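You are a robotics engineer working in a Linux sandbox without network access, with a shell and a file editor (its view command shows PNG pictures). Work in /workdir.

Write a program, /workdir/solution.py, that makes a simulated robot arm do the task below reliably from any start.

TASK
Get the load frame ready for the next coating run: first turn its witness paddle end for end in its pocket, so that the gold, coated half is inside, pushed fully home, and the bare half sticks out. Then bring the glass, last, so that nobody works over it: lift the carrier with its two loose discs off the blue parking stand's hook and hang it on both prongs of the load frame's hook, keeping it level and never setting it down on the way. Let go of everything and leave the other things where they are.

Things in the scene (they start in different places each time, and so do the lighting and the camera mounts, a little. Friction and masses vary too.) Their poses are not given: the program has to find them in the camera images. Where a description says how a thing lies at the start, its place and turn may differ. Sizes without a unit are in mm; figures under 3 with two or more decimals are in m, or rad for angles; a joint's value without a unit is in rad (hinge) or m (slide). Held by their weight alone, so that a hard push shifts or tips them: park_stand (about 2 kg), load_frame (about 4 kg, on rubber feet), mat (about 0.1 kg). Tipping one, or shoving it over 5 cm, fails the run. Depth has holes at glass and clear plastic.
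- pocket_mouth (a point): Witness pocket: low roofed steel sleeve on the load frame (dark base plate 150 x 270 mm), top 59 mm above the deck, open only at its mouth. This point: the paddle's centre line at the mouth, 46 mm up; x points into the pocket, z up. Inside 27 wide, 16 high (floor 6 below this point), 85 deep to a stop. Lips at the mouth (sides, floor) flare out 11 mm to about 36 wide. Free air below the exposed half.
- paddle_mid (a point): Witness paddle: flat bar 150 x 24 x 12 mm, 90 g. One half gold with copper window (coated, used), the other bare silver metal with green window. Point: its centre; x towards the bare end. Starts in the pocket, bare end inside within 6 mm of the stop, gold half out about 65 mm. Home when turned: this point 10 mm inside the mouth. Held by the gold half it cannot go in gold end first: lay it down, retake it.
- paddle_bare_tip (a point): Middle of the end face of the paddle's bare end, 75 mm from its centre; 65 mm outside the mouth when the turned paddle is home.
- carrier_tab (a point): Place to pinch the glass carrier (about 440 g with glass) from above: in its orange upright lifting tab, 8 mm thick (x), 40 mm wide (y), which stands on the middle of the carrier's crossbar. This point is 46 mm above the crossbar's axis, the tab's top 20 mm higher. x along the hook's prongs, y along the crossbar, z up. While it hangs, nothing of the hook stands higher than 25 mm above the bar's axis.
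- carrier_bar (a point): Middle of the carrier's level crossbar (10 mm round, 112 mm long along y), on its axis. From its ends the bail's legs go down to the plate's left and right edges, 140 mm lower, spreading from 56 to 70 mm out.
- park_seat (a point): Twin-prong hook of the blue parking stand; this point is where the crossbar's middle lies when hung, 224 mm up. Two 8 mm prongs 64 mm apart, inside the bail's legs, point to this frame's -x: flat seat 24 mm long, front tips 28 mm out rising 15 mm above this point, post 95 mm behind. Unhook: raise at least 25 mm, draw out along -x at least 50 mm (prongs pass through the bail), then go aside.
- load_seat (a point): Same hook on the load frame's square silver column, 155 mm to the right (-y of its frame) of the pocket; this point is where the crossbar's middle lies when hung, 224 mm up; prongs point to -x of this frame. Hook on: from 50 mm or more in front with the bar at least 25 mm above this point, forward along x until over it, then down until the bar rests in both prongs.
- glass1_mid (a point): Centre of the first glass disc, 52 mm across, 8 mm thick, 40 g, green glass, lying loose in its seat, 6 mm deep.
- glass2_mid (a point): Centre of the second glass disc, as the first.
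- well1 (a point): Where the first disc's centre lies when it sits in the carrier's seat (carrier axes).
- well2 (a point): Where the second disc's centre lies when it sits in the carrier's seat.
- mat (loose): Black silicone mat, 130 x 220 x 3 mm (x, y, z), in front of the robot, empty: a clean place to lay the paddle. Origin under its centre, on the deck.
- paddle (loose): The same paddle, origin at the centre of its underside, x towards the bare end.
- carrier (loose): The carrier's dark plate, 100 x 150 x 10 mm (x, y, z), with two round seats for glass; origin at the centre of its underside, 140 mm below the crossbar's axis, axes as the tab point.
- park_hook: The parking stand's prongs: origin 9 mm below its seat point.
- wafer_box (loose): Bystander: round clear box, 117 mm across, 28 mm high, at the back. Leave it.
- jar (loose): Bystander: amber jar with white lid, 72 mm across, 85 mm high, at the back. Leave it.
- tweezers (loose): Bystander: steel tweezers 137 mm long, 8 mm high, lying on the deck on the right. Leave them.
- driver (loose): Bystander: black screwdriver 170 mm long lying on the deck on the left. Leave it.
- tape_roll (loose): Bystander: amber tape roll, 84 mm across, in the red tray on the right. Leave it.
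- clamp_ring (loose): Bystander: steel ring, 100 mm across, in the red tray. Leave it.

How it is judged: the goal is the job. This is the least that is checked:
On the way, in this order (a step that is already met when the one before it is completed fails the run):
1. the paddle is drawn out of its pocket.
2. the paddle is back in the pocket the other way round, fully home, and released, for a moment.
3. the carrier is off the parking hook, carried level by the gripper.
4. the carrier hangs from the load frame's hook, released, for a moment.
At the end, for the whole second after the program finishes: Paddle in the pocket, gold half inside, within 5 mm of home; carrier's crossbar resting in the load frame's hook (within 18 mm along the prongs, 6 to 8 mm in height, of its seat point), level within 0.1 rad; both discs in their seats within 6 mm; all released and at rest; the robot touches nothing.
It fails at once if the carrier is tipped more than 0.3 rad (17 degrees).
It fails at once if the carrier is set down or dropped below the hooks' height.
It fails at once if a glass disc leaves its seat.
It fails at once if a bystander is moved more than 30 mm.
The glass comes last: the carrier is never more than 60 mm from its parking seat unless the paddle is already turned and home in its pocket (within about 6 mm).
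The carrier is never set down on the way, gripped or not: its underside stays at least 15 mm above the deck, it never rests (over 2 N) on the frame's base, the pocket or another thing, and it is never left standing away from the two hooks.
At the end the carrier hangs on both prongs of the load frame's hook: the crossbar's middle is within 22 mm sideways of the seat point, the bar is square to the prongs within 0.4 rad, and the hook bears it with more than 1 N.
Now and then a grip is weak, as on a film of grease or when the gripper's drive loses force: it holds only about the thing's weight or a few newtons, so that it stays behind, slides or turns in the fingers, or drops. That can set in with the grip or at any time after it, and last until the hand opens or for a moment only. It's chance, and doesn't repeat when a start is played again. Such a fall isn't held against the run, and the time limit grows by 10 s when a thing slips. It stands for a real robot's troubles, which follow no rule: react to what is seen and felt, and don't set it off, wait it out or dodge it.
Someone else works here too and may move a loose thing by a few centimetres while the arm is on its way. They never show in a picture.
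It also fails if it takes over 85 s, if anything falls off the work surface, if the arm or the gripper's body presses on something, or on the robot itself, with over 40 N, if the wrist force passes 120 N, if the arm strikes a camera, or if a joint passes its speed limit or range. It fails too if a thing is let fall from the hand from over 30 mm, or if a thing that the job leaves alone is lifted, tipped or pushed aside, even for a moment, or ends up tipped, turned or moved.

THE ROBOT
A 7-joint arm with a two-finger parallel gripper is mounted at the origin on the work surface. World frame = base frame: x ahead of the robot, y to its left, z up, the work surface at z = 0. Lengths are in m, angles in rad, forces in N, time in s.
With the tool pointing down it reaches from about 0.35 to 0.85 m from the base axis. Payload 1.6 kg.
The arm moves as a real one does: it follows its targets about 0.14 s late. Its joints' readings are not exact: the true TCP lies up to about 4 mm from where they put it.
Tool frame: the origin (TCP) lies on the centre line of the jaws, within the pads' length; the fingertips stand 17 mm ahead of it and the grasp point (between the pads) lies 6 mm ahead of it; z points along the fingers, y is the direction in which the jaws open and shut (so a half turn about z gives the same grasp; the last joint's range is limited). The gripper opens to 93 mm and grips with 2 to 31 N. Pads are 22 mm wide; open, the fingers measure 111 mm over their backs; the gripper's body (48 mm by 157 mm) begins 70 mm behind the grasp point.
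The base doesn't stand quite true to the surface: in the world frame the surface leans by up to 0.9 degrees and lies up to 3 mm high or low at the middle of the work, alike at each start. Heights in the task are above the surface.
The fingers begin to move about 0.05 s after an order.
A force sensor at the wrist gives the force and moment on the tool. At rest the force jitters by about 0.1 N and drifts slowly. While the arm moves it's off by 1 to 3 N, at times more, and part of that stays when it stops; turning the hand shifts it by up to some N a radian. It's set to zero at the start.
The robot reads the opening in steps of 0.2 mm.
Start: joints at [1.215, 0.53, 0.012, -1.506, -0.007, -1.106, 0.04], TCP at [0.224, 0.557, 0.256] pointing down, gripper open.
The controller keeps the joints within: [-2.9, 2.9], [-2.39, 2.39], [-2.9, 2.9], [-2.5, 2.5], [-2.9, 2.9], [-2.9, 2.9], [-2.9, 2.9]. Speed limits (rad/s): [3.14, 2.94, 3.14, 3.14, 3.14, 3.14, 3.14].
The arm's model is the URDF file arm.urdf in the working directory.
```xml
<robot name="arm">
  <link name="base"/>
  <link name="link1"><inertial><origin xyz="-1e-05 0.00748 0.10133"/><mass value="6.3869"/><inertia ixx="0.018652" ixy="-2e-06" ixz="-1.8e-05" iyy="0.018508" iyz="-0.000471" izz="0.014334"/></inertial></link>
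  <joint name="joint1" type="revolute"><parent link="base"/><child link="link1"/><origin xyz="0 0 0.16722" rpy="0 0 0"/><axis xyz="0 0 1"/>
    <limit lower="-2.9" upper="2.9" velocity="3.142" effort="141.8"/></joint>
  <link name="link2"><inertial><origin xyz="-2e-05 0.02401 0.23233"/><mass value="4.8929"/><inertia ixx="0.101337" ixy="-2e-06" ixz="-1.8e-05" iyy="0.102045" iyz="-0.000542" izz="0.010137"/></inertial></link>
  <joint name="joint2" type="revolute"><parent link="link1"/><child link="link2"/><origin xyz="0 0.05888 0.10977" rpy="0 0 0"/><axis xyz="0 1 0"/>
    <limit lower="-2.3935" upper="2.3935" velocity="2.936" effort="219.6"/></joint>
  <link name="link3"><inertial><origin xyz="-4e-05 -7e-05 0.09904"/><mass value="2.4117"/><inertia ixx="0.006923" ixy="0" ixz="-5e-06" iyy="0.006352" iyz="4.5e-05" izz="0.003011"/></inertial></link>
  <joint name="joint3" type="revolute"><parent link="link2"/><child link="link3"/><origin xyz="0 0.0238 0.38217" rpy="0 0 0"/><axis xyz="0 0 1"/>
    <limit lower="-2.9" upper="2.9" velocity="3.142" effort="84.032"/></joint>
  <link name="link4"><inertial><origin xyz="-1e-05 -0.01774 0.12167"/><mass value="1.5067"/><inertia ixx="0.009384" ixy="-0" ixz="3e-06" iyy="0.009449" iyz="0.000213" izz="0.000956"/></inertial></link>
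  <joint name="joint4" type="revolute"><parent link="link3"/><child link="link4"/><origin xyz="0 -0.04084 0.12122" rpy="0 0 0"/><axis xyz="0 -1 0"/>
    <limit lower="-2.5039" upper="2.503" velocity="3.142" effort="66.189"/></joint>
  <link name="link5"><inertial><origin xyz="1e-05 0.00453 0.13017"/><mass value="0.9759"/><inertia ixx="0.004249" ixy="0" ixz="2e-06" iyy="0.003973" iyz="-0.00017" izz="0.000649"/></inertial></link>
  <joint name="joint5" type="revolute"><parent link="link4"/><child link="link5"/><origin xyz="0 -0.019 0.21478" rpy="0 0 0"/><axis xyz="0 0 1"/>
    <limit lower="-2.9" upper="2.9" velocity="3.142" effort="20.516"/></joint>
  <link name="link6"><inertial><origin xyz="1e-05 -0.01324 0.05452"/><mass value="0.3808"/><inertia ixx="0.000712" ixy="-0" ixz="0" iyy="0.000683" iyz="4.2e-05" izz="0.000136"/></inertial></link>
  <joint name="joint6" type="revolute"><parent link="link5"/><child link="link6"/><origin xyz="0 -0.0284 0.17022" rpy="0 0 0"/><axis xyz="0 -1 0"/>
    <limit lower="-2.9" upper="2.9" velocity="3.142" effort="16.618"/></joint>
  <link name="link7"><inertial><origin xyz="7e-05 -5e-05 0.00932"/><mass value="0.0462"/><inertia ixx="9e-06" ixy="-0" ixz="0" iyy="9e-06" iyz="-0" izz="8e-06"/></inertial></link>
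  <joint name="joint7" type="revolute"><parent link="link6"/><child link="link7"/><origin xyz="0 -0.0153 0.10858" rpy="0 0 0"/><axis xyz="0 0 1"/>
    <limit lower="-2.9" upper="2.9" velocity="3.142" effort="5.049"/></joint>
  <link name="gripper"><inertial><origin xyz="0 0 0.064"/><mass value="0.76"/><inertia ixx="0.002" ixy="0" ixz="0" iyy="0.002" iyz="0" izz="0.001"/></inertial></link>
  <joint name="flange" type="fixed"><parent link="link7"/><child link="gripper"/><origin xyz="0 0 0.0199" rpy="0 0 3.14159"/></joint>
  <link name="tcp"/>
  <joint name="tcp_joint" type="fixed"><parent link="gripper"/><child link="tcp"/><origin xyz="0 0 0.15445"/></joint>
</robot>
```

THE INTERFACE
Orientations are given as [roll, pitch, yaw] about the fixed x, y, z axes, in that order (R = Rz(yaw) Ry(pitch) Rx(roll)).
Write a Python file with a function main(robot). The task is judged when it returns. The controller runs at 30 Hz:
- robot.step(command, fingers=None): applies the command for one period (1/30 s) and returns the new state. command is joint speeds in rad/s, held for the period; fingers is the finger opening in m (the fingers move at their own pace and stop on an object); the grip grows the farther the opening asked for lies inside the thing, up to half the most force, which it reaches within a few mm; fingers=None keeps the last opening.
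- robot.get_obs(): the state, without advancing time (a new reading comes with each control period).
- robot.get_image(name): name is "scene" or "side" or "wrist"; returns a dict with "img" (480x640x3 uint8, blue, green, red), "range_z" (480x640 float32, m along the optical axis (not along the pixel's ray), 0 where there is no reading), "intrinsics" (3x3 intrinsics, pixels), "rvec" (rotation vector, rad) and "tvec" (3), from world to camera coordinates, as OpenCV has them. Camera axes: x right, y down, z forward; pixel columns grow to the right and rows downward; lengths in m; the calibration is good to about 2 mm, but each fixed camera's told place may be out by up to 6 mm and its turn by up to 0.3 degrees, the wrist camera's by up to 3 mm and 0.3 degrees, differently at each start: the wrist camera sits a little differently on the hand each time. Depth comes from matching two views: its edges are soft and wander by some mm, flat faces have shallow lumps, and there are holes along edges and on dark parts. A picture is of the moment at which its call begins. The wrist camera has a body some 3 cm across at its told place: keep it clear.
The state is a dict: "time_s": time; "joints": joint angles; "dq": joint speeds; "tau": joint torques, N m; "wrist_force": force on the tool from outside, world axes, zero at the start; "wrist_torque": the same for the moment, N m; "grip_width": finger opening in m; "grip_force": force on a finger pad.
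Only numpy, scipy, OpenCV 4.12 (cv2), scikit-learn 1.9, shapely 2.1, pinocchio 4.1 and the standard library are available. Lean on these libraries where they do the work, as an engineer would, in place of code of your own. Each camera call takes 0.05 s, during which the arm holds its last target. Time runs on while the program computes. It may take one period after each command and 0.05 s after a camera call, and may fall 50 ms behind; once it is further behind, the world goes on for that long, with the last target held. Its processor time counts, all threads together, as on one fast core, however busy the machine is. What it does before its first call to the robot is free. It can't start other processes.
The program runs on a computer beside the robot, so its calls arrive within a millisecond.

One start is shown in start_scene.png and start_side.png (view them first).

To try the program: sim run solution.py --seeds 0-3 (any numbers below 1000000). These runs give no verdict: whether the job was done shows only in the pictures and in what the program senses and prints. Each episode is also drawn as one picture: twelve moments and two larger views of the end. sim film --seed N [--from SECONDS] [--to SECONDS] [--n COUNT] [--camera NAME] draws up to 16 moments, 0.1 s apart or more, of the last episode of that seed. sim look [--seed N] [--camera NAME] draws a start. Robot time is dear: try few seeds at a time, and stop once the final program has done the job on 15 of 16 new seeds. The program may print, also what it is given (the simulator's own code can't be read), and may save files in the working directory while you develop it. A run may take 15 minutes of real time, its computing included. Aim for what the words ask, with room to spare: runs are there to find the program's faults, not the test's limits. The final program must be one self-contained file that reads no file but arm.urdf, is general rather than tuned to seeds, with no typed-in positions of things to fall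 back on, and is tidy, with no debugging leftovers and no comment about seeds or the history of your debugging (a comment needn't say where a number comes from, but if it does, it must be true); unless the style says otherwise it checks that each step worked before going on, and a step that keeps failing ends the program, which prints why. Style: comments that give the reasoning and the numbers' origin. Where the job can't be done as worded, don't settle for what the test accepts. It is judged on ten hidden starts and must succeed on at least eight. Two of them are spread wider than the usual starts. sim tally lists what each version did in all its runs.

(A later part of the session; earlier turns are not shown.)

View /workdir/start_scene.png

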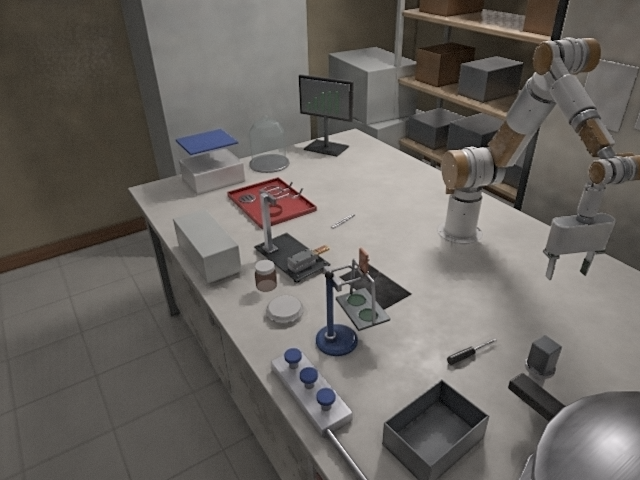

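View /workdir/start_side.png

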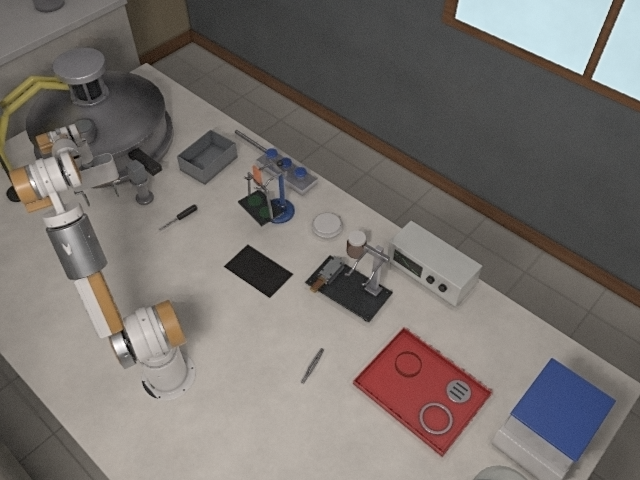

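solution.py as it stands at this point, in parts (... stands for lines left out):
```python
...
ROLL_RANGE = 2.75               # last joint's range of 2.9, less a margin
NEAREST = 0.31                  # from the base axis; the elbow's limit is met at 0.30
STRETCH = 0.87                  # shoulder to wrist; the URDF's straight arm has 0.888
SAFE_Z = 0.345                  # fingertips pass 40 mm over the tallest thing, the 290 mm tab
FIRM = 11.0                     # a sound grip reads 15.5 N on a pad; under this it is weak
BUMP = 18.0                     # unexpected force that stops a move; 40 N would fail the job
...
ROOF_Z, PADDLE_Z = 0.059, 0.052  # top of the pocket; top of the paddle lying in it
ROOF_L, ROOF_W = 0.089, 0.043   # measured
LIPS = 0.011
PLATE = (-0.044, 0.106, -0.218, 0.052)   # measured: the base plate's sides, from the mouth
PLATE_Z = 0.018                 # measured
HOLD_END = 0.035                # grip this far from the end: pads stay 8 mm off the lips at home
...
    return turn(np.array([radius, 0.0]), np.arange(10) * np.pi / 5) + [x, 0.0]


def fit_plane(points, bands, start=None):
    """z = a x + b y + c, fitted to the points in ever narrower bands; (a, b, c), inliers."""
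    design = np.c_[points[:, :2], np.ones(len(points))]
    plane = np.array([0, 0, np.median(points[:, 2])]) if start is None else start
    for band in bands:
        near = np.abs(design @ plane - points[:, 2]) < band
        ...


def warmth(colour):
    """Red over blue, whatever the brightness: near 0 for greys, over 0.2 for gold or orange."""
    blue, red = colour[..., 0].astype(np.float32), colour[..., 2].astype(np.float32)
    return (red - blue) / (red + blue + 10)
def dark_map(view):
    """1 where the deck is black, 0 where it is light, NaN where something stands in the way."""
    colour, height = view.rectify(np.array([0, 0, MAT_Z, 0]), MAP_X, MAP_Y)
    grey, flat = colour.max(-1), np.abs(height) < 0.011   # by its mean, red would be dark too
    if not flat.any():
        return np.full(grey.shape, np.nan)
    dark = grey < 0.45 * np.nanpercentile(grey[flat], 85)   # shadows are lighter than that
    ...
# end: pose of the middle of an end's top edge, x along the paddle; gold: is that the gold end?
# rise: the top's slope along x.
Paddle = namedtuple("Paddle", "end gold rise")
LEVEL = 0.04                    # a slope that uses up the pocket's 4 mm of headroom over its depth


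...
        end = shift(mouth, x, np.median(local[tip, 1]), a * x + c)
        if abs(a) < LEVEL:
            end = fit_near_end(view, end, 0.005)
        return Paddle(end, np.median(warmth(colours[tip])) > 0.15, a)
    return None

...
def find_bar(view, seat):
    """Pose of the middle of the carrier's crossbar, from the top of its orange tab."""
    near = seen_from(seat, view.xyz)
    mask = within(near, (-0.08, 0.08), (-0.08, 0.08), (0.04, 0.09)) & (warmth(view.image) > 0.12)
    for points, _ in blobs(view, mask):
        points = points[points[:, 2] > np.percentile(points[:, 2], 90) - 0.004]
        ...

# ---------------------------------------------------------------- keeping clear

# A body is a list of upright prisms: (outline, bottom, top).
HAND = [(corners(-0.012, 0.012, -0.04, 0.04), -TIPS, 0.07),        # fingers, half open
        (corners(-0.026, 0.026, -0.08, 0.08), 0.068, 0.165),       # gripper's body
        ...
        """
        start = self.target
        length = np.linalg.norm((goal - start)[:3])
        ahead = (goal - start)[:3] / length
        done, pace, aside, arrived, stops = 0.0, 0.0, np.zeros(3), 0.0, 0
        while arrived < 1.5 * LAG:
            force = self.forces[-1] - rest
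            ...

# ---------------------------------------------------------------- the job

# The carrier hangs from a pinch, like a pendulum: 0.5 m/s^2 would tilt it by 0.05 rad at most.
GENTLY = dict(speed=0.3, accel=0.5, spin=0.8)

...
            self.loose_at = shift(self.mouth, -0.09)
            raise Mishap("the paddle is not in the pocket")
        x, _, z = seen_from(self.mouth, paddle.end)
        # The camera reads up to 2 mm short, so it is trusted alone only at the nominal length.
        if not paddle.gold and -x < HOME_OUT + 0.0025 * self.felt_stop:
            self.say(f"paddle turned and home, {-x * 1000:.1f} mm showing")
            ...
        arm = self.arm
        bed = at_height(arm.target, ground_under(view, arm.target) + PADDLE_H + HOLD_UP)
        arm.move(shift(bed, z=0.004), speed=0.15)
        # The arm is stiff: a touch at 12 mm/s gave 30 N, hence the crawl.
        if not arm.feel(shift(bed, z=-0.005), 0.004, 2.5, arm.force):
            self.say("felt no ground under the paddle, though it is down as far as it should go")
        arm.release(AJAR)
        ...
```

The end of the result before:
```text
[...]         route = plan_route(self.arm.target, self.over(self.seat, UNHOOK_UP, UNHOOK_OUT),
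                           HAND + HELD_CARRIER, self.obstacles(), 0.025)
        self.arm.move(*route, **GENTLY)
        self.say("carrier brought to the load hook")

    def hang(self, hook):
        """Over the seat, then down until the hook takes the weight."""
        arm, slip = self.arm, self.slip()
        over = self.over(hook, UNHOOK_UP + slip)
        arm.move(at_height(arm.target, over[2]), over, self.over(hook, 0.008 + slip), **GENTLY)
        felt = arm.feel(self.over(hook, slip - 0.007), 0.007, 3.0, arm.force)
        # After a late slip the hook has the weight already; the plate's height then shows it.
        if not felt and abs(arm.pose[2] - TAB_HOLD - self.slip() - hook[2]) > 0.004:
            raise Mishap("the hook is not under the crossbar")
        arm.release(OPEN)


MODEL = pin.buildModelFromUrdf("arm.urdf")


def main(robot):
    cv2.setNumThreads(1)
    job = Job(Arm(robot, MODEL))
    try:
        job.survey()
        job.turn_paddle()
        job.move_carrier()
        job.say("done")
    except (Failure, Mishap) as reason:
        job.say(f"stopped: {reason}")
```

```bash
cd /workdir; python3 - <<'E'
exec(open('dev/ed.py').read())
rep("PLATE = (-0.044, 0.106, -0.218, 0.052)","PLATE = (-0.039, 0.111, -0.215, 0.055)")
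rep("np.median(warmth(colours[tip])) > 0.15","np.median(warmth(colours[tip])) > 0.1")
rep("(warmth(view.image) > 0.12)","(warmth(view.image) > 0.1)")
rep("near 0 for greys, over 0.2 for gold or orange","near 0 for greys, 0.2 and up for gold or orange")
rep("        # The arm is stiff: a touch at 12 mm/s gave 30 N, hence the crawl.\n","        # Downwards the arm is stiff: a touch peaks at about 2.5 N per mm/s, hence the crawl.\n")
rep("        ahead = (goal - start)[:3] / length\n","        if length < 1e-4:\n            return False\n        ahead = (goal - start)[:3] / length\n")
rep("reads up to 2 mm short","reads some 2 mm short")
rep("pass 40 mm over the tallest","pass 44 mm over the tallest")
rep("would tilt it by 0.05 rad at most","would tilt it by about 0.05 rad")
rep("a slope that uses up the pocket's 4 mm of headroom over its depth","a slope that nearly uses up the pocket's 4 mm of headroom")
rep("# A body is a list of upright prisms: (outline, bottom, top).","# A body is a list of upright prisms (outline, bottom, top), drawn a little outside the given or\n# measured shape.")
rep('''def fit_plane(points, bands, start=None):''','''def fit_plane(points, bands):''')
rep("np.median(points[:, 2])]) if start is None else start","np.median(points[:, 2])])")
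rep("    grey, flat = colour.max(-1), np.abs(height) < 0.011   # by its mean, red would be dark too\n","    grey = colour.max(-1)               # by the channels' mean, the red tray would be dark too\n    flat = np.abs(height) < 0.011\n")
save()
E
wc -l solution.py; grep -n "^def \|^class \|    def " solution.py | awk -F'[ (]+' '{print $2,$3}' | sort | uniq -d; awk 'length>100{print FILENAME": "FNR}' solution.py; sed -n 310,720p solution.py
```

```bash
cd /workdir; sed -n 720,1050p solution.py
```

```text
1323 solution.py
def __init__
solution.py: 648
solution.py: 722
solution.py: 1074
    tray = (-0.05, 0.05, -0.075, 0.075)
    stand = np.vstack([rim(*tray, -0.007, SEAT_Z + TRAY_TOP, 0.012),
                       rim(*tray, -0.017, SEAT_Z + TRAY_TOP, 0.02), rim(*tray, 0.018, 0, 0.02),
                       patch(0, 0, -0.015, 0.015, SEAT_Z + TAB_TOP - 0.005, 0.005)]) - behind
    column = search(maps, np.vstack([yoke, frame]), 0.012, places, yaws, "load frame")
    # The stand's yoke is over its blue post and foot.
    places = places[(np.linalg.norm(places - column[:2], axis=1) > 0.1)
                    & (KDTree(blue).query(places)[0] < 0.04)]
    post = search(maps, np.vstack([yoke, stand]), 0.012, places, yaws, "parking stand")
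    return shift(column, *to_mouth[:2], ROOF_Z), shift(post, -behind[0], 0, SEAT_Z)


def find_mat(views, last=None):
    """The mat's pose, x along its length; `last` narrows the search to where it lay before."""
    maps = [dark_map(view) for view in views]
    sides = (-MAT_L / 2, MAT_L / 2, -MAT_W / 2, MAT_W / 2)
    template = np.vstack([rim(*sides, -0.03, 1, 0.04), rim(*sides, -0.007, 1, 0.03),
                          rim(*sides, 0.007, 0, 0.03)])
    if last is None:
        places = thinned(ndimage.uniform_filter(1.0 * (np.nansum(maps, 0) > 0), 15) > 0.4, 3)
        yaws = steps(np.pi / 2, 0.12)
    else:
        places = last[:2] + grid(steps(0.06, 0.015), steps(0.06, 0.015)).reshape(-1, 2)
        yaws = last[3] + steps(0.48, 0.12)
    return at_height(search(maps, template, 0.3, places, yaws, "mat"), MAT_Z)


# ---------------------------------------------------------------- close measurements

def fit_hook(view, guess, bar=None):
    """The seat's pose, by fitting prongs and yoke to the depth points, less a crossbar's."""
    points = view.points(2)
    if bar is not None:
        points = points[np.abs(seen_from(bar, points)[:, 0]) > 0.01]
    points = points[within(seen_from(guess, points), (-0.06, 0.135), (-0.085, 0.085),
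                           (-0.016, 0.03))]
    points = points[::max(1, len(points) // 500)].astype(float)
    if len(points) < 100:
        raise Mishap("no hook where it was expected")
    start, along = PRONG[:-1], np.diff(PRONG, axis=0)

    def misfit(pose):
        x, y, z = seen_from(pose, points).T
        d = np.c_[x, z][:, None] - start
        d -= np.clip((d * along).sum(-1) / (along * along).sum(-1), 0, 1)[..., None] * along
        prong = np.hypot(np.linalg.norm(d, axis=-1).min(1), np.abs(y) - 0.032) - 0.004
        yoke = np.linalg.norm([x - np.clip(x, *YOKE[:2]), y - np.clip(y, -YOKE[2], YOKE[2]),
                               z - YOKE[3]], axis=0)
        return np.where(yoke < np.abs(prong), yoke, prong)

    for swing in (0, 0.25, -0.25):      # a rough guess knows the yoke's place better than its yaw
        seat = shift(shift(guess, YOKE[0], yaw=swing), -YOKE[0])
        for scale in (0.006, 0.0015):   # first wide enough to catch it, then blind to the rest
            fit = least_squares(misfit, seat, loss="cauchy", f_scale=scale, max_nfev=25,
                                x_scale=[1, 1, 1, 15])
            seat = fit.x
        # A true fit explains about 0.7 of the points; the others are the post and soft edges.
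        if np.mean(np.abs(fit.fun) < 0.002) > 0.5:
            return seat
    raise Mishap("the hook's shape does not fit")


RES = 0.00025                   # of the rectified pictures in which edges are found


def edge_strength(colour, on_top):
    """Along a profile: how well each place serves as a rising, and as a falling, edge.

    Depth edges wander, so they only pick out which of the sharp colour edges is meant; where
    the colours give no contrast, they decide alone.
    """
    sharp = np.linalg.norm(ndimage.gaussian_filter1d(np.nan_to_num(colour), 1.5, 0, 1), axis=1)
    step = ndimage.gaussian_filter1d(on_top, 0.0012 / RES, order=1)
    sharp = np.sqrt(sharp + 1)
    return np.maximum(step, 0) * sharp, np.maximum(-step, 0) * sharp


def fit_sides(view, pose, span, width, play):
    """Centre the pose on a raised strip of this width, seen over x = span, and align it."""
    xs, ys = np.arange(*span, 0.001), steps(width / 2 + play, RES)
    colour, height = view.rectify(pose, xs, ys)
    on_top, gap, found = np.abs(height) < 0.006, round(width / RES), []
    for rows in np.array_split(np.arange(len(xs)), len(xs) // 6):
        rising, falling = edge_strength(colour[rows].mean(0), on_top[rows].mean(0))
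        both = rising[:-gap] * falling[gap:]
        i = both.argmax()
        if both[i] > 0 and on_top[rows, i:i + gap].mean() > 0.7:
            centre = np.average(ys[:-gap], weights=(both / both[i]) ** 6) + gap * RES / 2
            found.append((xs[rows].mean(), centre,
                          np.nanmedian(height[rows, i:i + gap])))
    if len(found) < max(3, len(xs) // 12):
        raise Mishap("no edges where they were expected")
    x, y, z = np.array(found).T
    slope, offset = theilslopes(y, x, method="joint")[:2]
    return shift(pose, 0, offset, np.median(z), np.arctan(slope))


def fit_near_end(view, pose, play, drop=0.006):
    """Slide the pose along x onto the edge at which a raised face begins."""
    xs = steps(play, RES)
    colour, height = view.rectify(pose, xs, steps(0.008, 0.001))
    on_top = (np.abs(height) < drop).mean(1)
    rising, _ = edge_strength(colour.mean(1), on_top)
    if on_top[-8:].mean() - on_top[:8].mean() < 0.5:
        raise Mishap("no end where it was expected")
    return shift(pose, xs[rising.argmax()])


def fit_mouth(view, guess):
    """The middle of the pocket roof's front edge."""
    mouth = fit_sides(view, guess, (0.008, ROOF_L - 0.008), ROOF_W, 0.012)
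    mouth = fit_near_end(view, mouth, 0.010, drop=0.0035)   # the paddle lies only 7 mm lower
    return fit_sides(view, mouth, (0.003, ROOF_L - 0.003), ROOF_W, 0.005)


# end: pose of the middle of an end's top edge, x along the paddle; gold: is that the gold end?
# rise: the top's slope along x.
Paddle = namedtuple("Paddle", "end gold rise")
LEVEL = 0.04                    # a slope that nearly uses up the pocket's 4 mm of headroom


def grip_pose(paddle):
    return unwound(shift(paddle.end, HOLD_END, z=HOLD_UP + HOLD_END * paddle.rise))


def other_end(paddle):
    end = shift(paddle.end, PADDLE_L * np.cos(np.arctan(paddle.rise)), 0,
                PADDLE_L * np.sin(np.arctan(paddle.rise)), np.pi)
    return Paddle(end, not paddle.gold, -paddle.rise)


def blobs(view, mask):
    """Points and colours of the mask's patches, largest first, with thin bridges cut."""
    mask = cv2.morphologyEx(mask.astype(np.uint8), cv2.MORPH_CLOSE, np.ones((3, 3)))
    mask = cv2.morphologyEx(mask, cv2.MORPH_OPEN, np.ones((5, 5)))
    _, labels, stats, _ = cv2.connectedComponentsWithStats(mask)
    for label in 1 + np.argsort(-stats[1:, cv2.CC_STAT_AREA])[:8]:
        inside = (labels == label) & np.isfinite(view.xyz[..., 2])
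        if inside.sum() > 150:
            yield view.xyz[inside].astype(float), view.image[inside]


def fit_bar(points, heading):
    """A flat bar's top: its nearer end along `heading`, its slope, length and width."""
    (a, b, c), top = fit_plane(points, (0.02, 0.008, 0.004, 0.002))
    xy = points[top, :2]
    axis = np.linalg.eigh(np.cov(xy.T))[1][:, 1]
    axis *= np.sign(axis @ [np.cos(heading), np.sin(heading)])
    yaw = heading + wrap(np.arctan2(axis[1], axis[0]) - heading)
    lo, hi = np.percentile(turn(xy, -yaw), [0.3, 99.7], axis=0)
    x, y = turn(np.array([lo[0], (lo[1] + hi[1]) / 2]), yaw)
    return np.array([x, y, a * x + b * y + c, yaw]), axis @ [a, b], *(hi - lo)


def raised(view, mouth):
    """Mask of the low things that stand out from the deck or the frame's base, less the pocket."""
    near = seen_from(at_height(mouth, 0), view.xyz)
    on_base = within(near, (PLATE[0] - 0.005, PLATE[1] + 0.005),
                     (PLATE[2] - 0.005, PLATE[3] + 0.005))
    pocket = within(near, (-LIPS - 0.003, ROOF_L + 0.004), (-0.026, 0.026))
    floor = np.where(on_base, PLATE_Z + 0.007, 0.008)
    return (near[..., 2] > floor) & (near[..., 2] < ROOF_Z + 0.005) & ~pocket


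def paddle_in_pocket(view, mouth):
    """The end that sticks out of the pocket, or None if nothing does."""
    for points, colours in blobs(view, raised(view, mouth)):
        local = seen_from(mouth, points)
        if within(local, (-0.025, 0), (-0.008, 0.008), (-0.018, 0)).sum() < 30:
            continue
        (a, _, c), top = fit_plane(local, (0.02, 0.008, 0.004, 0.002))
        x = np.percentile(local[top, 0], 0.3)
        tip = top & (local[:, 0] < x + 0.05)
        end = shift(mouth, x, np.median(local[tip, 1]), a * x + c)
        if abs(a) < LEVEL:
            end = fit_near_end(view, end, 0.005)
        return Paddle(end, np.median(warmth(colours[tip])) > 0.1, a)
    return None


def paddle_lying(view, mouth):
    """The bare end of the paddle lying free on the mat, the deck or the frame's base, or None."""
    for points, colours in blobs(view, raised(view, mouth)):
        end, rise, length, width = fit_bar(points, 0.0)
        missing = length - PADDLE_L * np.cos(np.arctan(rise))
        if abs(missing) > 0.015 or not 0.008 < width < 0.034:
            continue
        x, warm = seen_from(end, points)[:, 0], warmth(colours)
        contrast = np.median(warm[x < length / 3]) - np.median(warm[x > length * 2 / 3])
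        if abs(contrast) > 0.08:
            if width < 0.016:
                raise Failure("the paddle has fallen on its edge")
            paddle = Paddle(shift(end, missing / 2), contrast > 0, rise)
            return other_end(paddle) if paddle.gold else paddle
    return None


def still_there(view, paddle):
    """Is the paddle's end, to within a few mm, where it was measured?"""
    near = seen_from(paddle.end, view.points(2))
    near[:, 2] -= paddle.rise * near[:, 0]
    top = near[within(near, (-0.02, 0.045), (-0.022, 0.022), (-0.004, 0.004))]
    return (len(top) > 300 and abs(np.percentile(top[:, 0], 1)) < 0.005
            and np.abs(np.percentile(top[:, 1], [2, 98]).mean()) < 0.004)


def slope_in_hand(view, hand):
    """The held paddle's slope, from the part next to the pads, which shows however it hangs."""
    points = seen_from(hand, view.points())
    points = points[within(points, (-0.012, 0.025), (-0.007, 0.007), (-0.033, 0.03))]
    if len(points) < 200:
        return -np.inf
    points = points[::len(points) // 150]
    return theilslopes(points[:, 2], points[:, 0])[0]


def tip_in_hand(view, hand):
    """The middle of the held paddle's far top edge, in the hand's frame, if it is held well."""
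    points = seen_from(hand, view.points())
    points = points[within(points, (0.015, 0.092), (-0.009, 0.009), (-0.03, 0.02))].astype(float)
    if len(points) < 1500:
        raise Mishap("the paddle has turned in the fingers")
    (rise, _, height), top = fit_plane(points, (0.02, 0.008, 0.004, 0.002))
    if abs(rise) > LEVEL or top.mean() < 0.7:
        raise Mishap("the paddle has turned in the fingers")
    # The tip is out of view, but the other end shows between the fingers.
    try:
        end = fit_near_end(view, shift(hand, -HOLD_END, z=height - rise * HOLD_END), 0.008)
    except Mishap:
        raise Mishap("the paddle has slid in the fingers") from None
    x = seen_from(hand, end)[0] + PADDLE_L
    axis = fit_sides(view, shift(hand, z=height + rise * 0.06), (0.025, 0.092), PADDLE_W, 0.006)
    return np.array([x, seen_from(hand, shift(axis, x))[1], height + rise * x])


def ground_under(view, hand):
    """Height of the mat or deck on which the held paddle would come down."""
    points = seen_from(at_height(hand, 0), view.points(2))
    points = points[within(points, (-HOLD_END, TIP_AHEAD), (-0.035, 0.035), (-0.006, 0.009))]
    return np.percentile(points[:, 2], 60) if len(points) > 100 else MAT_Z


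def find_bar(view, seat):
    """Pose of the middle of the carrier's crossbar, from the top of its orange tab."""
    near = seen_from(seat, view.xyz)
    mask = within(near, (-0.08, 0.08), (-0.08, 0.08), (0.04, 0.09)) & (warmth(view.image) > 0.1)
    for points, _ in blobs(view, mask):
        points = points[points[:, 2] > np.percentile(points[:, 2], 90) - 0.004]
        end, _, length, width = fit_bar(points, seat[3] + np.pi / 2)
        if 0.03 < length < 0.05 and width < 0.015:
            middle = shift(end, length / 2, yaw=-np.pi / 2)
            return at_height(middle, np.median(points[:, 2]) - TAB_TOP)
    raise Mishap("cannot see the carrier's tab")


def fit_tray(view, bar):
    """The carrier's plate under a crossbar pose: slopes along x and y, and height error."""
    points = seen_from(shift(bar, z=TRAY_TOP), view.points(2))
    points = points[within(points, (-0.047, 0.047), (-0.072, 0.072), (-0.04, 0.025))]
    if len(points) < 200:
        raise Mishap("cannot see the carrier's plate")
    return fit_plane(points.astype(float), (0.015, 0.008, 0.004, 0.002, 0.002))[0]


def discs_seated(view, bar):
    """Does green glass show in both seats? The bail hides a part of each."""
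    for y in (-WELL_Y, WELL_Y):
        colour, height = view.rectify(shift(bar, 0, y, TRAY_TOP), *[steps(0.017, 0.001)] * 2)
        green = colour[..., 1] > 1.05 * colour[..., [0, 2]].max(-1)
        if (green | np.isnan(height)).mean() < 0.2:     # glass gives no depth, even in glare
            return False
    return True


# ---------------------------------------------------------------- keeping clear

# A body is a list of upright prisms (outline, bottom, top), drawn a little outside the given or
# measured shape.
HAND = [(corners(-0.012, 0.012, -0.04, 0.04), -TIPS, 0.07),        # fingers, half open
        (corners(-0.026, 0.026, -0.08, 0.08), 0.068, 0.165),       # gripper's body
        (corners(0.02, 0.09, -0.026, 0.01), 0.12, 0.16),           # camera, at its told place
        (disc(0.04), 0.16, 0.26), (disc(0.1), 0.255, 0.4)]         # wrist, from the fixed cameras
OPEN_FINGERS = [(corners(-0.012, 0.012, -0.056, 0.056), -TIPS, 0.07)]
HELD_PADDLE = [(corners(-HOLD_END, TIP_AHEAD, -0.012, 0.012), -0.013, 0)]
CARRIER = [(corners(-0.05, 0.05, -0.075, 0.075), -0.14, -0.125),   # from the crossbar
           (corners(-0.008, 0.008, -0.075, 0.075), -0.14, 0.006),
           (corners(-0.008, 0.008, -0.02, 0.02), 0, TAB_TOP)]
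HELD_CARRIER = [(outline[:, ::-1], lo - TAB_HOLD, hi - TAB_HOLD) for outline, lo, hi in CARRIER]
HOOK = [(corners(-0.032, 0.09, -0.037, 0.037), -0.014, 0.016),     # from the seat
        (corners(0.088, 0.104, -0.045, 0.045), 0, 0.025),
        (corners(0.085, 0.125, -0.02, 0.02), -SEAT_Z, 0.035)]
STAND_FOOT = [(disc(0.07, 0.105), -SEAT_Z, 0.025 - SEAT_Z)]
FRAME_BASE = [(corners(*PLATE), -ROOF_Z, PLATE_Z - ROOF_Z),        # from the mouth
              (corners(-LIPS, ROOF_L, -0.022, 0.022), -ROOF_Z, 0.003)]
BEFORE_MOUTH = [(corners(-0.09, 0, -0.02, 0.02), -ROOF_Z, 0)]       # the paddle is no obstacle


def placed(body, pose):
    return [(shapely.Polygon(turn(outline, pose[3]) + pose[:2]), lo + pose[2], hi + pose[2])
            for outline, lo, hi in body]


def find_clutter(maps, known):
    """Prisms round whatever else stands on the deck, such as the jar."""
    top = np.fmin(*maps)                # lumps and stray points show in one camera only
    solid = ndimage.binary_opening((top > 0.018) & (top < 0.2), np.ones((3, 3)))
    taken = shapely.union_all([outline for outline, _, _ in known]).buffer(0.025)
    solid[solid] = ~shapely.contains_xy(taken, *MAP_XY[solid].T)
    labels, count = ndimage.label(solid)
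    found = [labels == label for label in range(1, count + 1)]
    return [(shapely.MultiPoint(MAP_XY[part]).convex_hull.buffer(0.008, quad_segs=1), 0,
             np.percentile(top[part], 90)) for part in found if part.sum() >= 20]


def clearance(body, poses, obstacles):
    """For each of the poses, the gap between the body and the nearest obstacle, up to 60 mm."""
    outlines, bottoms, tops = (np.array(column) for column in zip(*obstacles))
    gaps = np.full(len(poses), 0.06)
    for outline, lo, hi in body:
        shapes = shapely.polygons(turn(outline, poses[:, 3:]) + poses[:, None, :2])
        i, j = shapely.STRtree(outlines).query(shapes, "dwithin", 0.06)
        vertical = np.maximum(bottoms[j] - poses[i, 2] - hi, poses[i, 2] + lo - tops[j])
        np.minimum.at(gaps, i, np.hypot(shapely.distance(shapes[i], outlines[j]),
                                        np.maximum(vertical, 0)))
    return gaps


def roll(poses):
    """The last joint's angle: with the tool down it is the hand's bearing less its yaw."""
    return np.arctan2(poses[..., 1], poses[..., 0]) - poses[..., 3]


def unwound(pose):
    """The same pose with its yaw written so that the last joint can take it."""
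    return pose + [0, 0, 0, roll(pose) - wrap(roll(pose))]


def farthest(z):
    """Reach from the base axis at this height; wrist over hand is 12 mm more than shoulder height."""
    return np.sqrt(STRETCH ** 2 - (z + 0.012) ** 2)


def reachable(poses):
    radius = np.hypot(poses[..., 0], poses[..., 1])
    return ((radius > NEAREST) & (radius < farthest(poses[..., 2]))
            & (np.abs(roll(poses)) < ROLL_RANGE))


def into_reach(pose):
    """The nearest pose that the arm can take, for moves that need not end exactly."""
    pose, radius = unwound(pose), np.hypot(*pose[:2])
    pose[:2] *= np.clip(radius, NEAREST + 0.005, farthest(pose[2]) - 0.005) / radius
    pose[3] += roll(pose) - np.clip(roll(pose), 0.02 - ROLL_RANGE, ROLL_RANGE - 0.02)
    return pose


def plan_route(start, goal, body, obstacles, margin):
    """Waypoints to the goal: straight if that is clear, else by the shortest clear detour."""
    level = max(start[2], goal[2])
    end_gaps = clearance(body, np.array([start, goal]), obstacles)

    def length(change, up=1):
        return np.linalg.norm(change * [1, 1, up, 0.12], axis=-1)   # a turn swings about 120 mm

    def clear(poses, wanted):
        # Near an end that is itself closer to something than that, less has to do.
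        for end, gap in zip((start, goal), end_gaps):
            wanted = np.minimum(wanted, 0.8 * gap + 0.2 * length(poses - end, up=0) - 1e-4)
        return reachable(poses) & (clearance(body, poses, obstacles) > wanted)

    def via(z, *between):
        return [at_height(pose, z) for pose in (start, *between, goal)] + [goal]

    def routes(wanted):
        yield [goal]
        yield via(level)
        # The free room is on the robot's side of the furniture.
        ends = np.arctan2([start[1], goal[1]], [start[0], goal[0]])
        bearings = np.linspace(ends.min() - 0.15, ends.max() + 0.15, 8)
        stops = np.array([[radius * np.cos(bearing), radius * np.sin(bearing), level, yaw]
                          for radius in NEAREST + np.arange(0.015, 0.25, 0.04)
                          for bearing in bearings for yaw in np.linspace(start[3], goal[3], 3)])
        stops = stops[clear(stops, wanted)]
        for i in np.argsort(length(stops - start) + length(goal - stops))[:80]:
            yield via(level, stops[i])
        yield via(max(level, SAFE_Z - TIPS - min(lo for _, lo, _ in body)))     # over the top

    for wanted in (margin, margin / 2):
        for route in routes(wanted):
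            poses = np.vstack([np.linspace(a, b, 2 + int(length(b - a) / 0.015))
                               for a, b in zip([start] + route, route)])
            if clear(poses, wanted).all():
                return route
    raise Failure("there is no clear way for the hand")


def on_mat(mat, hands):
    """How far inside the mat's edge the held paddle would lie: all of it, and its middle."""
    marks = np.vstack([HELD_PADDLE[0][0], [MIDDLE_AHEAD, 0]])
    xy = turn(turn(marks, hands[..., 3:]) + hands[..., None, :2] - mat[:2], -mat[3])
    inside = ([MAT_L / 2, MAT_W / 2] - np.abs(xy)).min(-1)
    return inside[..., :-1].min(-1), inside[..., -1]


def choose_bed(mat, mouth, obstacles):
    """Where to lay the paddle (the hand's pose), with room to take it again by its other half.

    The parked carrier may overhang the mat. The paddle's end may then have to jut out over the
    mat's edge; with its middle well on the mat, it stays 3 mm off the deck. Only if the carrier
    covers the whole mat does it go on the deck beside it.
    """
```

```text
    """
    rising = [(outline, lo, hi + 0.1) for outline, lo, hi in HAND + HELD_PADDLE]
    for xs, ys in ((steps(0.08, 0.02), steps(0.036, 0.018)), (steps(0.16, 0.04), steps(0.12, 0.04))):
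        x, y, yaw = (a.ravel() for a in np.meshgrid(xs, ys, mat[3] + np.arange(24) * np.pi / 12))
        xy = turn(np.c_[x, y], mat[3]) + mat[:2] - turn(np.array([MIDDLE_AHEAD, 0]), yaw)
        lay = np.c_[xy, np.full(len(x), MAT_Z + PADDLE_H + HOLD_UP), yaw]
        lay[:, 3] += roll(lay) - wrap(roll(lay))
        take = np.roll(np.arange(len(x)).reshape(-1, 24), 12, axis=1).ravel()   # half a turn on
        room = np.where(reachable(lay), clearance(rising, lay, obstacles), 0)
        room = np.minimum(room, room[take])
        if room.max() > 0.01:
            # Given 28 mm of room: wholly on the mat, in its middle, and with little turning.
            short = np.maximum(0.012 - on_mat(mat, lay)[0], 0)
            turning = np.abs(lay[:, 3] - mouth[3])
            merit = (np.minimum(room, 0.028) - 0.006 * (short > 0) - 0.15 * short
                     - 0.04 * np.hypot(x, y) - 0.0025 * turning - 0.0015 * turning[take])
            return lay[np.where(room > 0.01, merit, -1).argmax()]
    raise Failure("there is no room to lay the paddle down")


# ---------------------------------------------------------------- the arm

class Arm:
    """Cartesian moves of the downward hand, watched by the force sensor and the fingers."""

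    DOWN = np.diag([1.0, -1.0, -1.0])
    MOVING = [0, 1, 3, 4, 5, 6]         # six joints suffice; the third keeps the elbow upright

    def __init__(self, robot, model):
        self.robot, self.model, self.data = robot, model, model.createData()
        self.tcp = model.getFrameId("tcp")
        self.state = robot.get_obs()
        self.joints = np.array(self.state["joints"])    # where the commands add up to
        self.forces = deque([np.zeros(3)] * 4, 4)
        self.pad_forces = deque([0.0], 2)
        self.held = None                # width of the thing that is in the fingers
        self.lost = False               # it has left them, unasked
        self.wary = False               # stop as soon as the grip weakens
        self.deck = np.eye(4)           # base frame to deck frame
        self.eye = np.zeros(3)          # wrist camera's mounting error, in the hand's frame
        self.target = self.pose_at(self.joints)

    def hand_frame(self, joints):
        """The hand's frame in the base frame."""
        pin.framesForwardKinematics(self.model, self.data, joints)
        frame = self.data.oMf[self.tcp].homogeneous.copy()
        frame[:3, 3] += GRASP_AHEAD * frame[:3, 2]
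        frame[:3, :3] = frame[:3, :3] @ self.DOWN
        return frame

    def pose_at(self, joints):
        frame = self.deck @ self.hand_frame(joints)
        return unwound(np.r_[frame[:3, 3], np.arctan2(frame[1, 0], frame[0, 0])])

    @property
    def pose(self):
        return self.pose_at(self.state["joints"])

    @property
    def force(self):
        return np.mean(self.forces, 0)

    def level(self, correction):
        self.deck = correction @ self.deck
        self.target = self.pose_at(self.joints)

    def step(self, target, fingers=None):
        """One control period towards the target."""
        to_base = self.deck[:3, :3].T
        rotation = to_base @ pin.rpy.rpyToMatrix(0, 0, target[3]) @ self.DOWN
        position = to_base @ (target[:3] + [0, 0, GRASP_AHEAD] - self.deck[:3, 3])
        joints = self.joints.copy()
        for _ in range(2):
            jacobian = pin.computeFrameJacobian(self.model, self.data, joints, self.tcp,
                                                pin.LOCAL_WORLD_ALIGNED)
            pin.framesForwardKinematics(self.model, self.data, joints)
            now = self.data.oMf[self.tcp]
            error = np.r_[position - now.translation, pin.log3(rotation @ now.rotation.T)]
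            joints[self.MOVING] += np.linalg.solve(jacobian[:, self.MOVING], error)
        if (np.abs(joints) > self.model.upperPositionLimit - 0.02).any():
            raise Failure("the pose is beyond a joint's range")
        speeds = (joints - self.joints) / DT
        speeds /= max(1, (np.abs(speeds) / (0.8 * self.model.velocityLimit)).max())
        self.state = self.robot.step(speeds, fingers)
        self.joints += speeds * DT
        self.target = np.array(target)
        self.forces.append(self.deck[:3, :3] @ self.state["wrist_force"])
        self.pad_forces.append(self.state["grip_force"])

    def wait(self, seconds, fingers=None):
        for _ in range(round(seconds / DT)):
            self.step(self.target, fingers)

    def halt(self):
        """Take back the lead that the target has over the arm."""
        lead, here = self.target, self.pose
        for share in (0.5, 0.8, 1.0):
            self.step(lead + share * (here - lead))
        self.wait(0.25)

    @property
    def firm(self):
        return max(self.pad_forces) > FIRM

    def check_grip(self):
        if self.held and self.state["grip_width"] < self.held / 3:
            self.held, self.lost, trouble = None, True, "the fingers have lost their hold"
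        elif self.held and self.wary and not self.firm:
            self.wary, trouble = False, "the grip has gone weak"
        else:
            return
        self.wait(0.4)                  # nothing is in the way, so the arm may run out its lag
        raise Mishap(trouble)

    def move(self, *route, speed=0.55, accel=1.6, spin=2.1, fingers=None, limit=BUMP, settle=0.27):
        """Through the waypoints, along straight legs whose ends overlap a little."""
        start, legs, end = self.target, [], 0.0
        for a, b in zip((start, *route), route):
            length = np.linalg.norm((b - a)[:3])
            angle = max(abs(b[3] - a[3]), abs(roll(b) - roll(a)))
            if length < 1e-4 and angle < 1e-3:
                continue
            # A minimum-jerk leg peaks at 1.875 d/t in speed and at 5.77 d/t^2 in acceleration.
            time = max(1.875 * length / speed, np.sqrt(5.77 * length / accel),
                       1.875 * angle / spin, np.sqrt(5.77 * angle / (3 * spin)), 0.2)
            begin = end - 0.3 * min(time, legs[-1][1]) if legs else 0.0
            legs.append((begin, time, b - a))
            end = begin + time
        rest = self.force
        for now in np.arange(DT, end + settle + DT, DT):
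            target = start.copy()
            for begin, time, change in legs:
                s = min(max((now - begin) / time, 0), 1)
                target += change * s ** 3 * (10 - 15 * s + 6 * s * s)
            self.step(target, fingers)
            self.check_grip()
            if min(np.linalg.norm(self.forces[i] - rest) for i in (-1, -2)) > limit:
                self.halt()
                raise Mishap("the hand met something on its way")

    def feel(self, goal, speed, limit, rest, yielding=False):
        """Go straight and slowly until `limit` N resist; True if they did before the goal.

        When yielding, the hand gives way to sideways forces, so that a slot can guide it.
        """
        start = self.target
        length = np.linalg.norm((goal - start)[:3])
        if length < 1e-4:
            return False
        ahead = (goal - start)[:3] / length
        done, pace, aside, arrived, stops = 0.0, 0.0, np.zeros(3), 0.0, 0
        while arrived < 1.5 * LAG:
            force = self.forces[-1] - rest
            if -force @ ahead > limit or np.linalg.norm(force) > BUMP:
                # The sensor gives false blips in motion: only a force that stays is a contact.
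                self.halt()
                stops += 1
                if -(self.force - rest) @ ahead > 0.6 * limit or stops > 4:
                    return True
                gone = (self.target - start)[:3]
                done, pace, arrived = gone @ ahead, 0.0, 0.0
                aside = gone - done * ahead
            elif yielding:
                # Under 1.5 N it may be the sensor's own error. The gain is low because of the lag.
                across = force - (force @ ahead) * ahead
                aside += (across - np.clip(across, -1.5, 1.5)) * 0.0006 * DT
            pace = min(speed, pace + speed * DT / 0.25)
            done = min(length, done + pace * DT)
            arrived += DT * (done == length)
            self.step(start + (goal - start) * done / length + np.r_[aside, 0])
            self.check_grip()
        return False

    def fingers_to(self, opening):
        """Order an opening and wait until the fingers have come to rest."""
        widths = []
        while len(widths) < 45 and (len(widths) < 7 or np.ptp(widths[-4:]) > 0.0003):
            self.step(self.target, opening)
            widths.append(self.state["grip_width"])
        return widths[-1]

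    def grip(self, least, most):
        width = self.fingers_to(0.0)
        if not least < width < most:
            raise Mishap(f"the fingers closed on {width * 1000:.0f} mm")
        self.held, self.wary = width, True

    def release(self, opening):
        self.held, self.lost = None, False
        self.fingers_to(opening)

    def calibrate_camera(self):
        view = View(self.robot.get_image("wrist"),
                    np.linalg.inv(self.hand_frame(self.state["joints"])))
        self.eye = camera_offset(view.points())

    def look(self, camera="wrist"):
        shot, frame = self.robot.get_image(camera), np.eye(4)
        self.state = self.robot.get_obs()
        if camera == "wrist":
            frame[:3, 3] = self.hand_frame(self.state["joints"])[:3, :3] @ self.eye
            return View(shot, self.deck @ frame)
        # At 2 m a fixed camera's depth is noisy and its told pose is off by up to a centimetre,
        # so each picture is smoothed and then levelled on the deck that it shows.
        shot = dict(shot, range_z=cv2.medianBlur(shot["range_z"], 3))
        points = View(shot, frame).points(4)
        return View(shot, levelling(points[within(points, (0.25, 0.85), (-0.5, 0.5))], 0.004))


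# ---------------------------------------------------------------- the job

# The carrier hangs from a pinch, like a pendulum: 0.5 m/s^2 would tilt it by about 0.05 rad.
GENTLY = dict(speed=0.3, accel=0.5, spin=0.8)


class Job:
    def __init__(self, arm):
        self.arm = arm
        self.mouth = self.seat = self.park = self.mat = None
        self.parked = None      # the carrier's crossbar, while it hangs on the stand
        self.seat_from_mouth = None
        self.clutter = []
        self.loose_at = None    # the paddle's middle, x towards the gold, while it lies free
        self.gold_held, self.felt_stop = True, False
        self.quarter = None     # the hand's yaw from the carrier's

    def say(self, text):
        print(f"{self.arm.state['time_s']:5.1f} s  {text}")

    def obstacles(self):
        return (placed(FRAME_BASE, self.mouth) + placed(HOOK, self.seat) + self.clutter
                + placed(HOOK + STAND_FOOT, self.park)
                + ([] if self.parked is None else placed(CARRIER, self.parked)))

    def fits(self, pose, body, gap):
        return reachable(pose) and clearance(body, pose[None], self.obstacles())[0] > gap

    def travel(self, goal, **options):
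        """A free move of the hand, gentler when it holds the paddle."""
        body = HAND + (HELD_PADDLE if self.arm.held else [])
        route = plan_route(self.arm.target, unwound(goal), body, self.obstacles(), 0.02)
        if self.arm.held:
            options = dict(speed=0.35, accel=1.0, spin=1.7) | options
        self.arm.move(*route, **options)

    def rise_to(self, z, **options):
        self.arm.move(at_height(self.arm.target, max(z, self.arm.target[2])), settle=0, **options)

    def survey(self):
        """Find the furniture, then measure both hooks and the deck's lean from above."""
        arm = self.arm
        arm.calibrate_camera()
        views = [arm.look("scene"), arm.look("side")]
        maps = [height_map(view) for view in views]
        self.mouth, self.park = find_furniture(maps, blue_places(views))
        self.seat = at_height(shift(self.mouth, *SEAT_FROM_MOUTH), SEAT_Z)
        self.parked = self.park
        self.mat = find_mat(views)
        self.clutter = find_clutter(maps, self.obstacles() + placed(BEFORE_MOUTH, self.mouth))

        def measure_stand():
            view = arm.look()
            self.parked = find_bar(view, self.park)
            self.park = fit_hook(view, self.park, self.parked)

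        def measure_frame():
            # Levelling with this camera also takes in the errors of the arm's own joints.
            arm.level(levelling(arm.look().points(4), 0.001))
            self.seat = fit_hook(arm.look(), self.seat)
            self.mouth = at_height(shift(self.seat, *-np.array(SEAT_FROM_MOUTH)), ROOF_Z)

        # Seen along the crossbar, the tab hides little of the hook.
        self.from_above(shift(self.park, yaw=np.pi / 2), measure_stand)
        self.from_above(shift(self.seat, 0.035, 0.04), measure_frame)

    def from_above(self, pose, measure):
        """Measure from over the pose; should glare or holes spoil that, from a little aside."""
        arm = self.arm
        for aside in (0, -0.03, 0.03):
            spot = into_reach(at_height(shift(pose, aside / 2, aside), SAFE_Z))
            arm.move(at_height(arm.target, SAFE_Z), spot, fingers=OPEN)
            try:
                return measure()
            except Mishap as mishap:
                trouble = mishap
        raise Failure(str(trouble))

    # ------------------------------------------------------------ paddle

    def turn_paddle(self):
        """Do whatever the paddle's present state calls for, until it is seen turned and home."""
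        mishaps = 0
        for _ in range(12):
            try:
                if self.loose_at is not None:
                    self.fetch_loose()
                elif self.work_at_pocket():
                    return
            except Mishap as mishap:
                mishaps += 1
                if mishaps > 4:
                    raise Failure(f"the paddle keeps going wrong: {mishap}") from None
                self.say(f"{mishap}; trying again")
                self.recover_paddle()
        raise Failure("the paddle will not go home")

    def work_at_pocket(self):
        """Look at the pocket and take the next step there; True when there is none left."""
        arm = self.arm
        self.travel(shift(self.mouth, -0.012, z=0.085), fingers=AJAR)
        view = arm.look()
        self.mouth = fit_mouth(view, self.mouth)
        # The hook goes with the pocket, should a push ever shift the frame.
        if self.seat_from_mouth is None:
            self.seat_from_mouth = seen_from(self.mouth, self.seat)
        self.seat = shift(self.mouth, *self.seat_from_mouth)
        paddle = paddle_in_pocket(view, self.mouth)
        if paddle is None:
            self.loose_at = shift(self.mouth, -0.09)
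            raise Mishap("the paddle is not in the pocket")
        x, _, z = seen_from(self.mouth, paddle.end)
        # The camera reads some 2 mm short, so it is trusted alone only at the nominal length.
        if not paddle.gold and -x < HOME_OUT + 0.0025 * self.felt_stop:
            self.say(f"paddle turned and home, {-x * 1000:.1f} mm showing")
            return True
        # Gripping on the pocket's axis centres the paddle in its 3 mm of side play; 1.5 mm up
        # it slides without scraping the floor.
        self.take(paddle._replace(end=shift(self.mouth, x, 0, z)))
        line = shift(self.mouth, x + HOLD_END, 0, PADDLE_Z - ROOF_Z + HOLD_UP + 0.0015)
        arm.move(unwound(line), speed=0.05, settle=0 if paddle.gold else 0.2)
        if paddle.gold:
```

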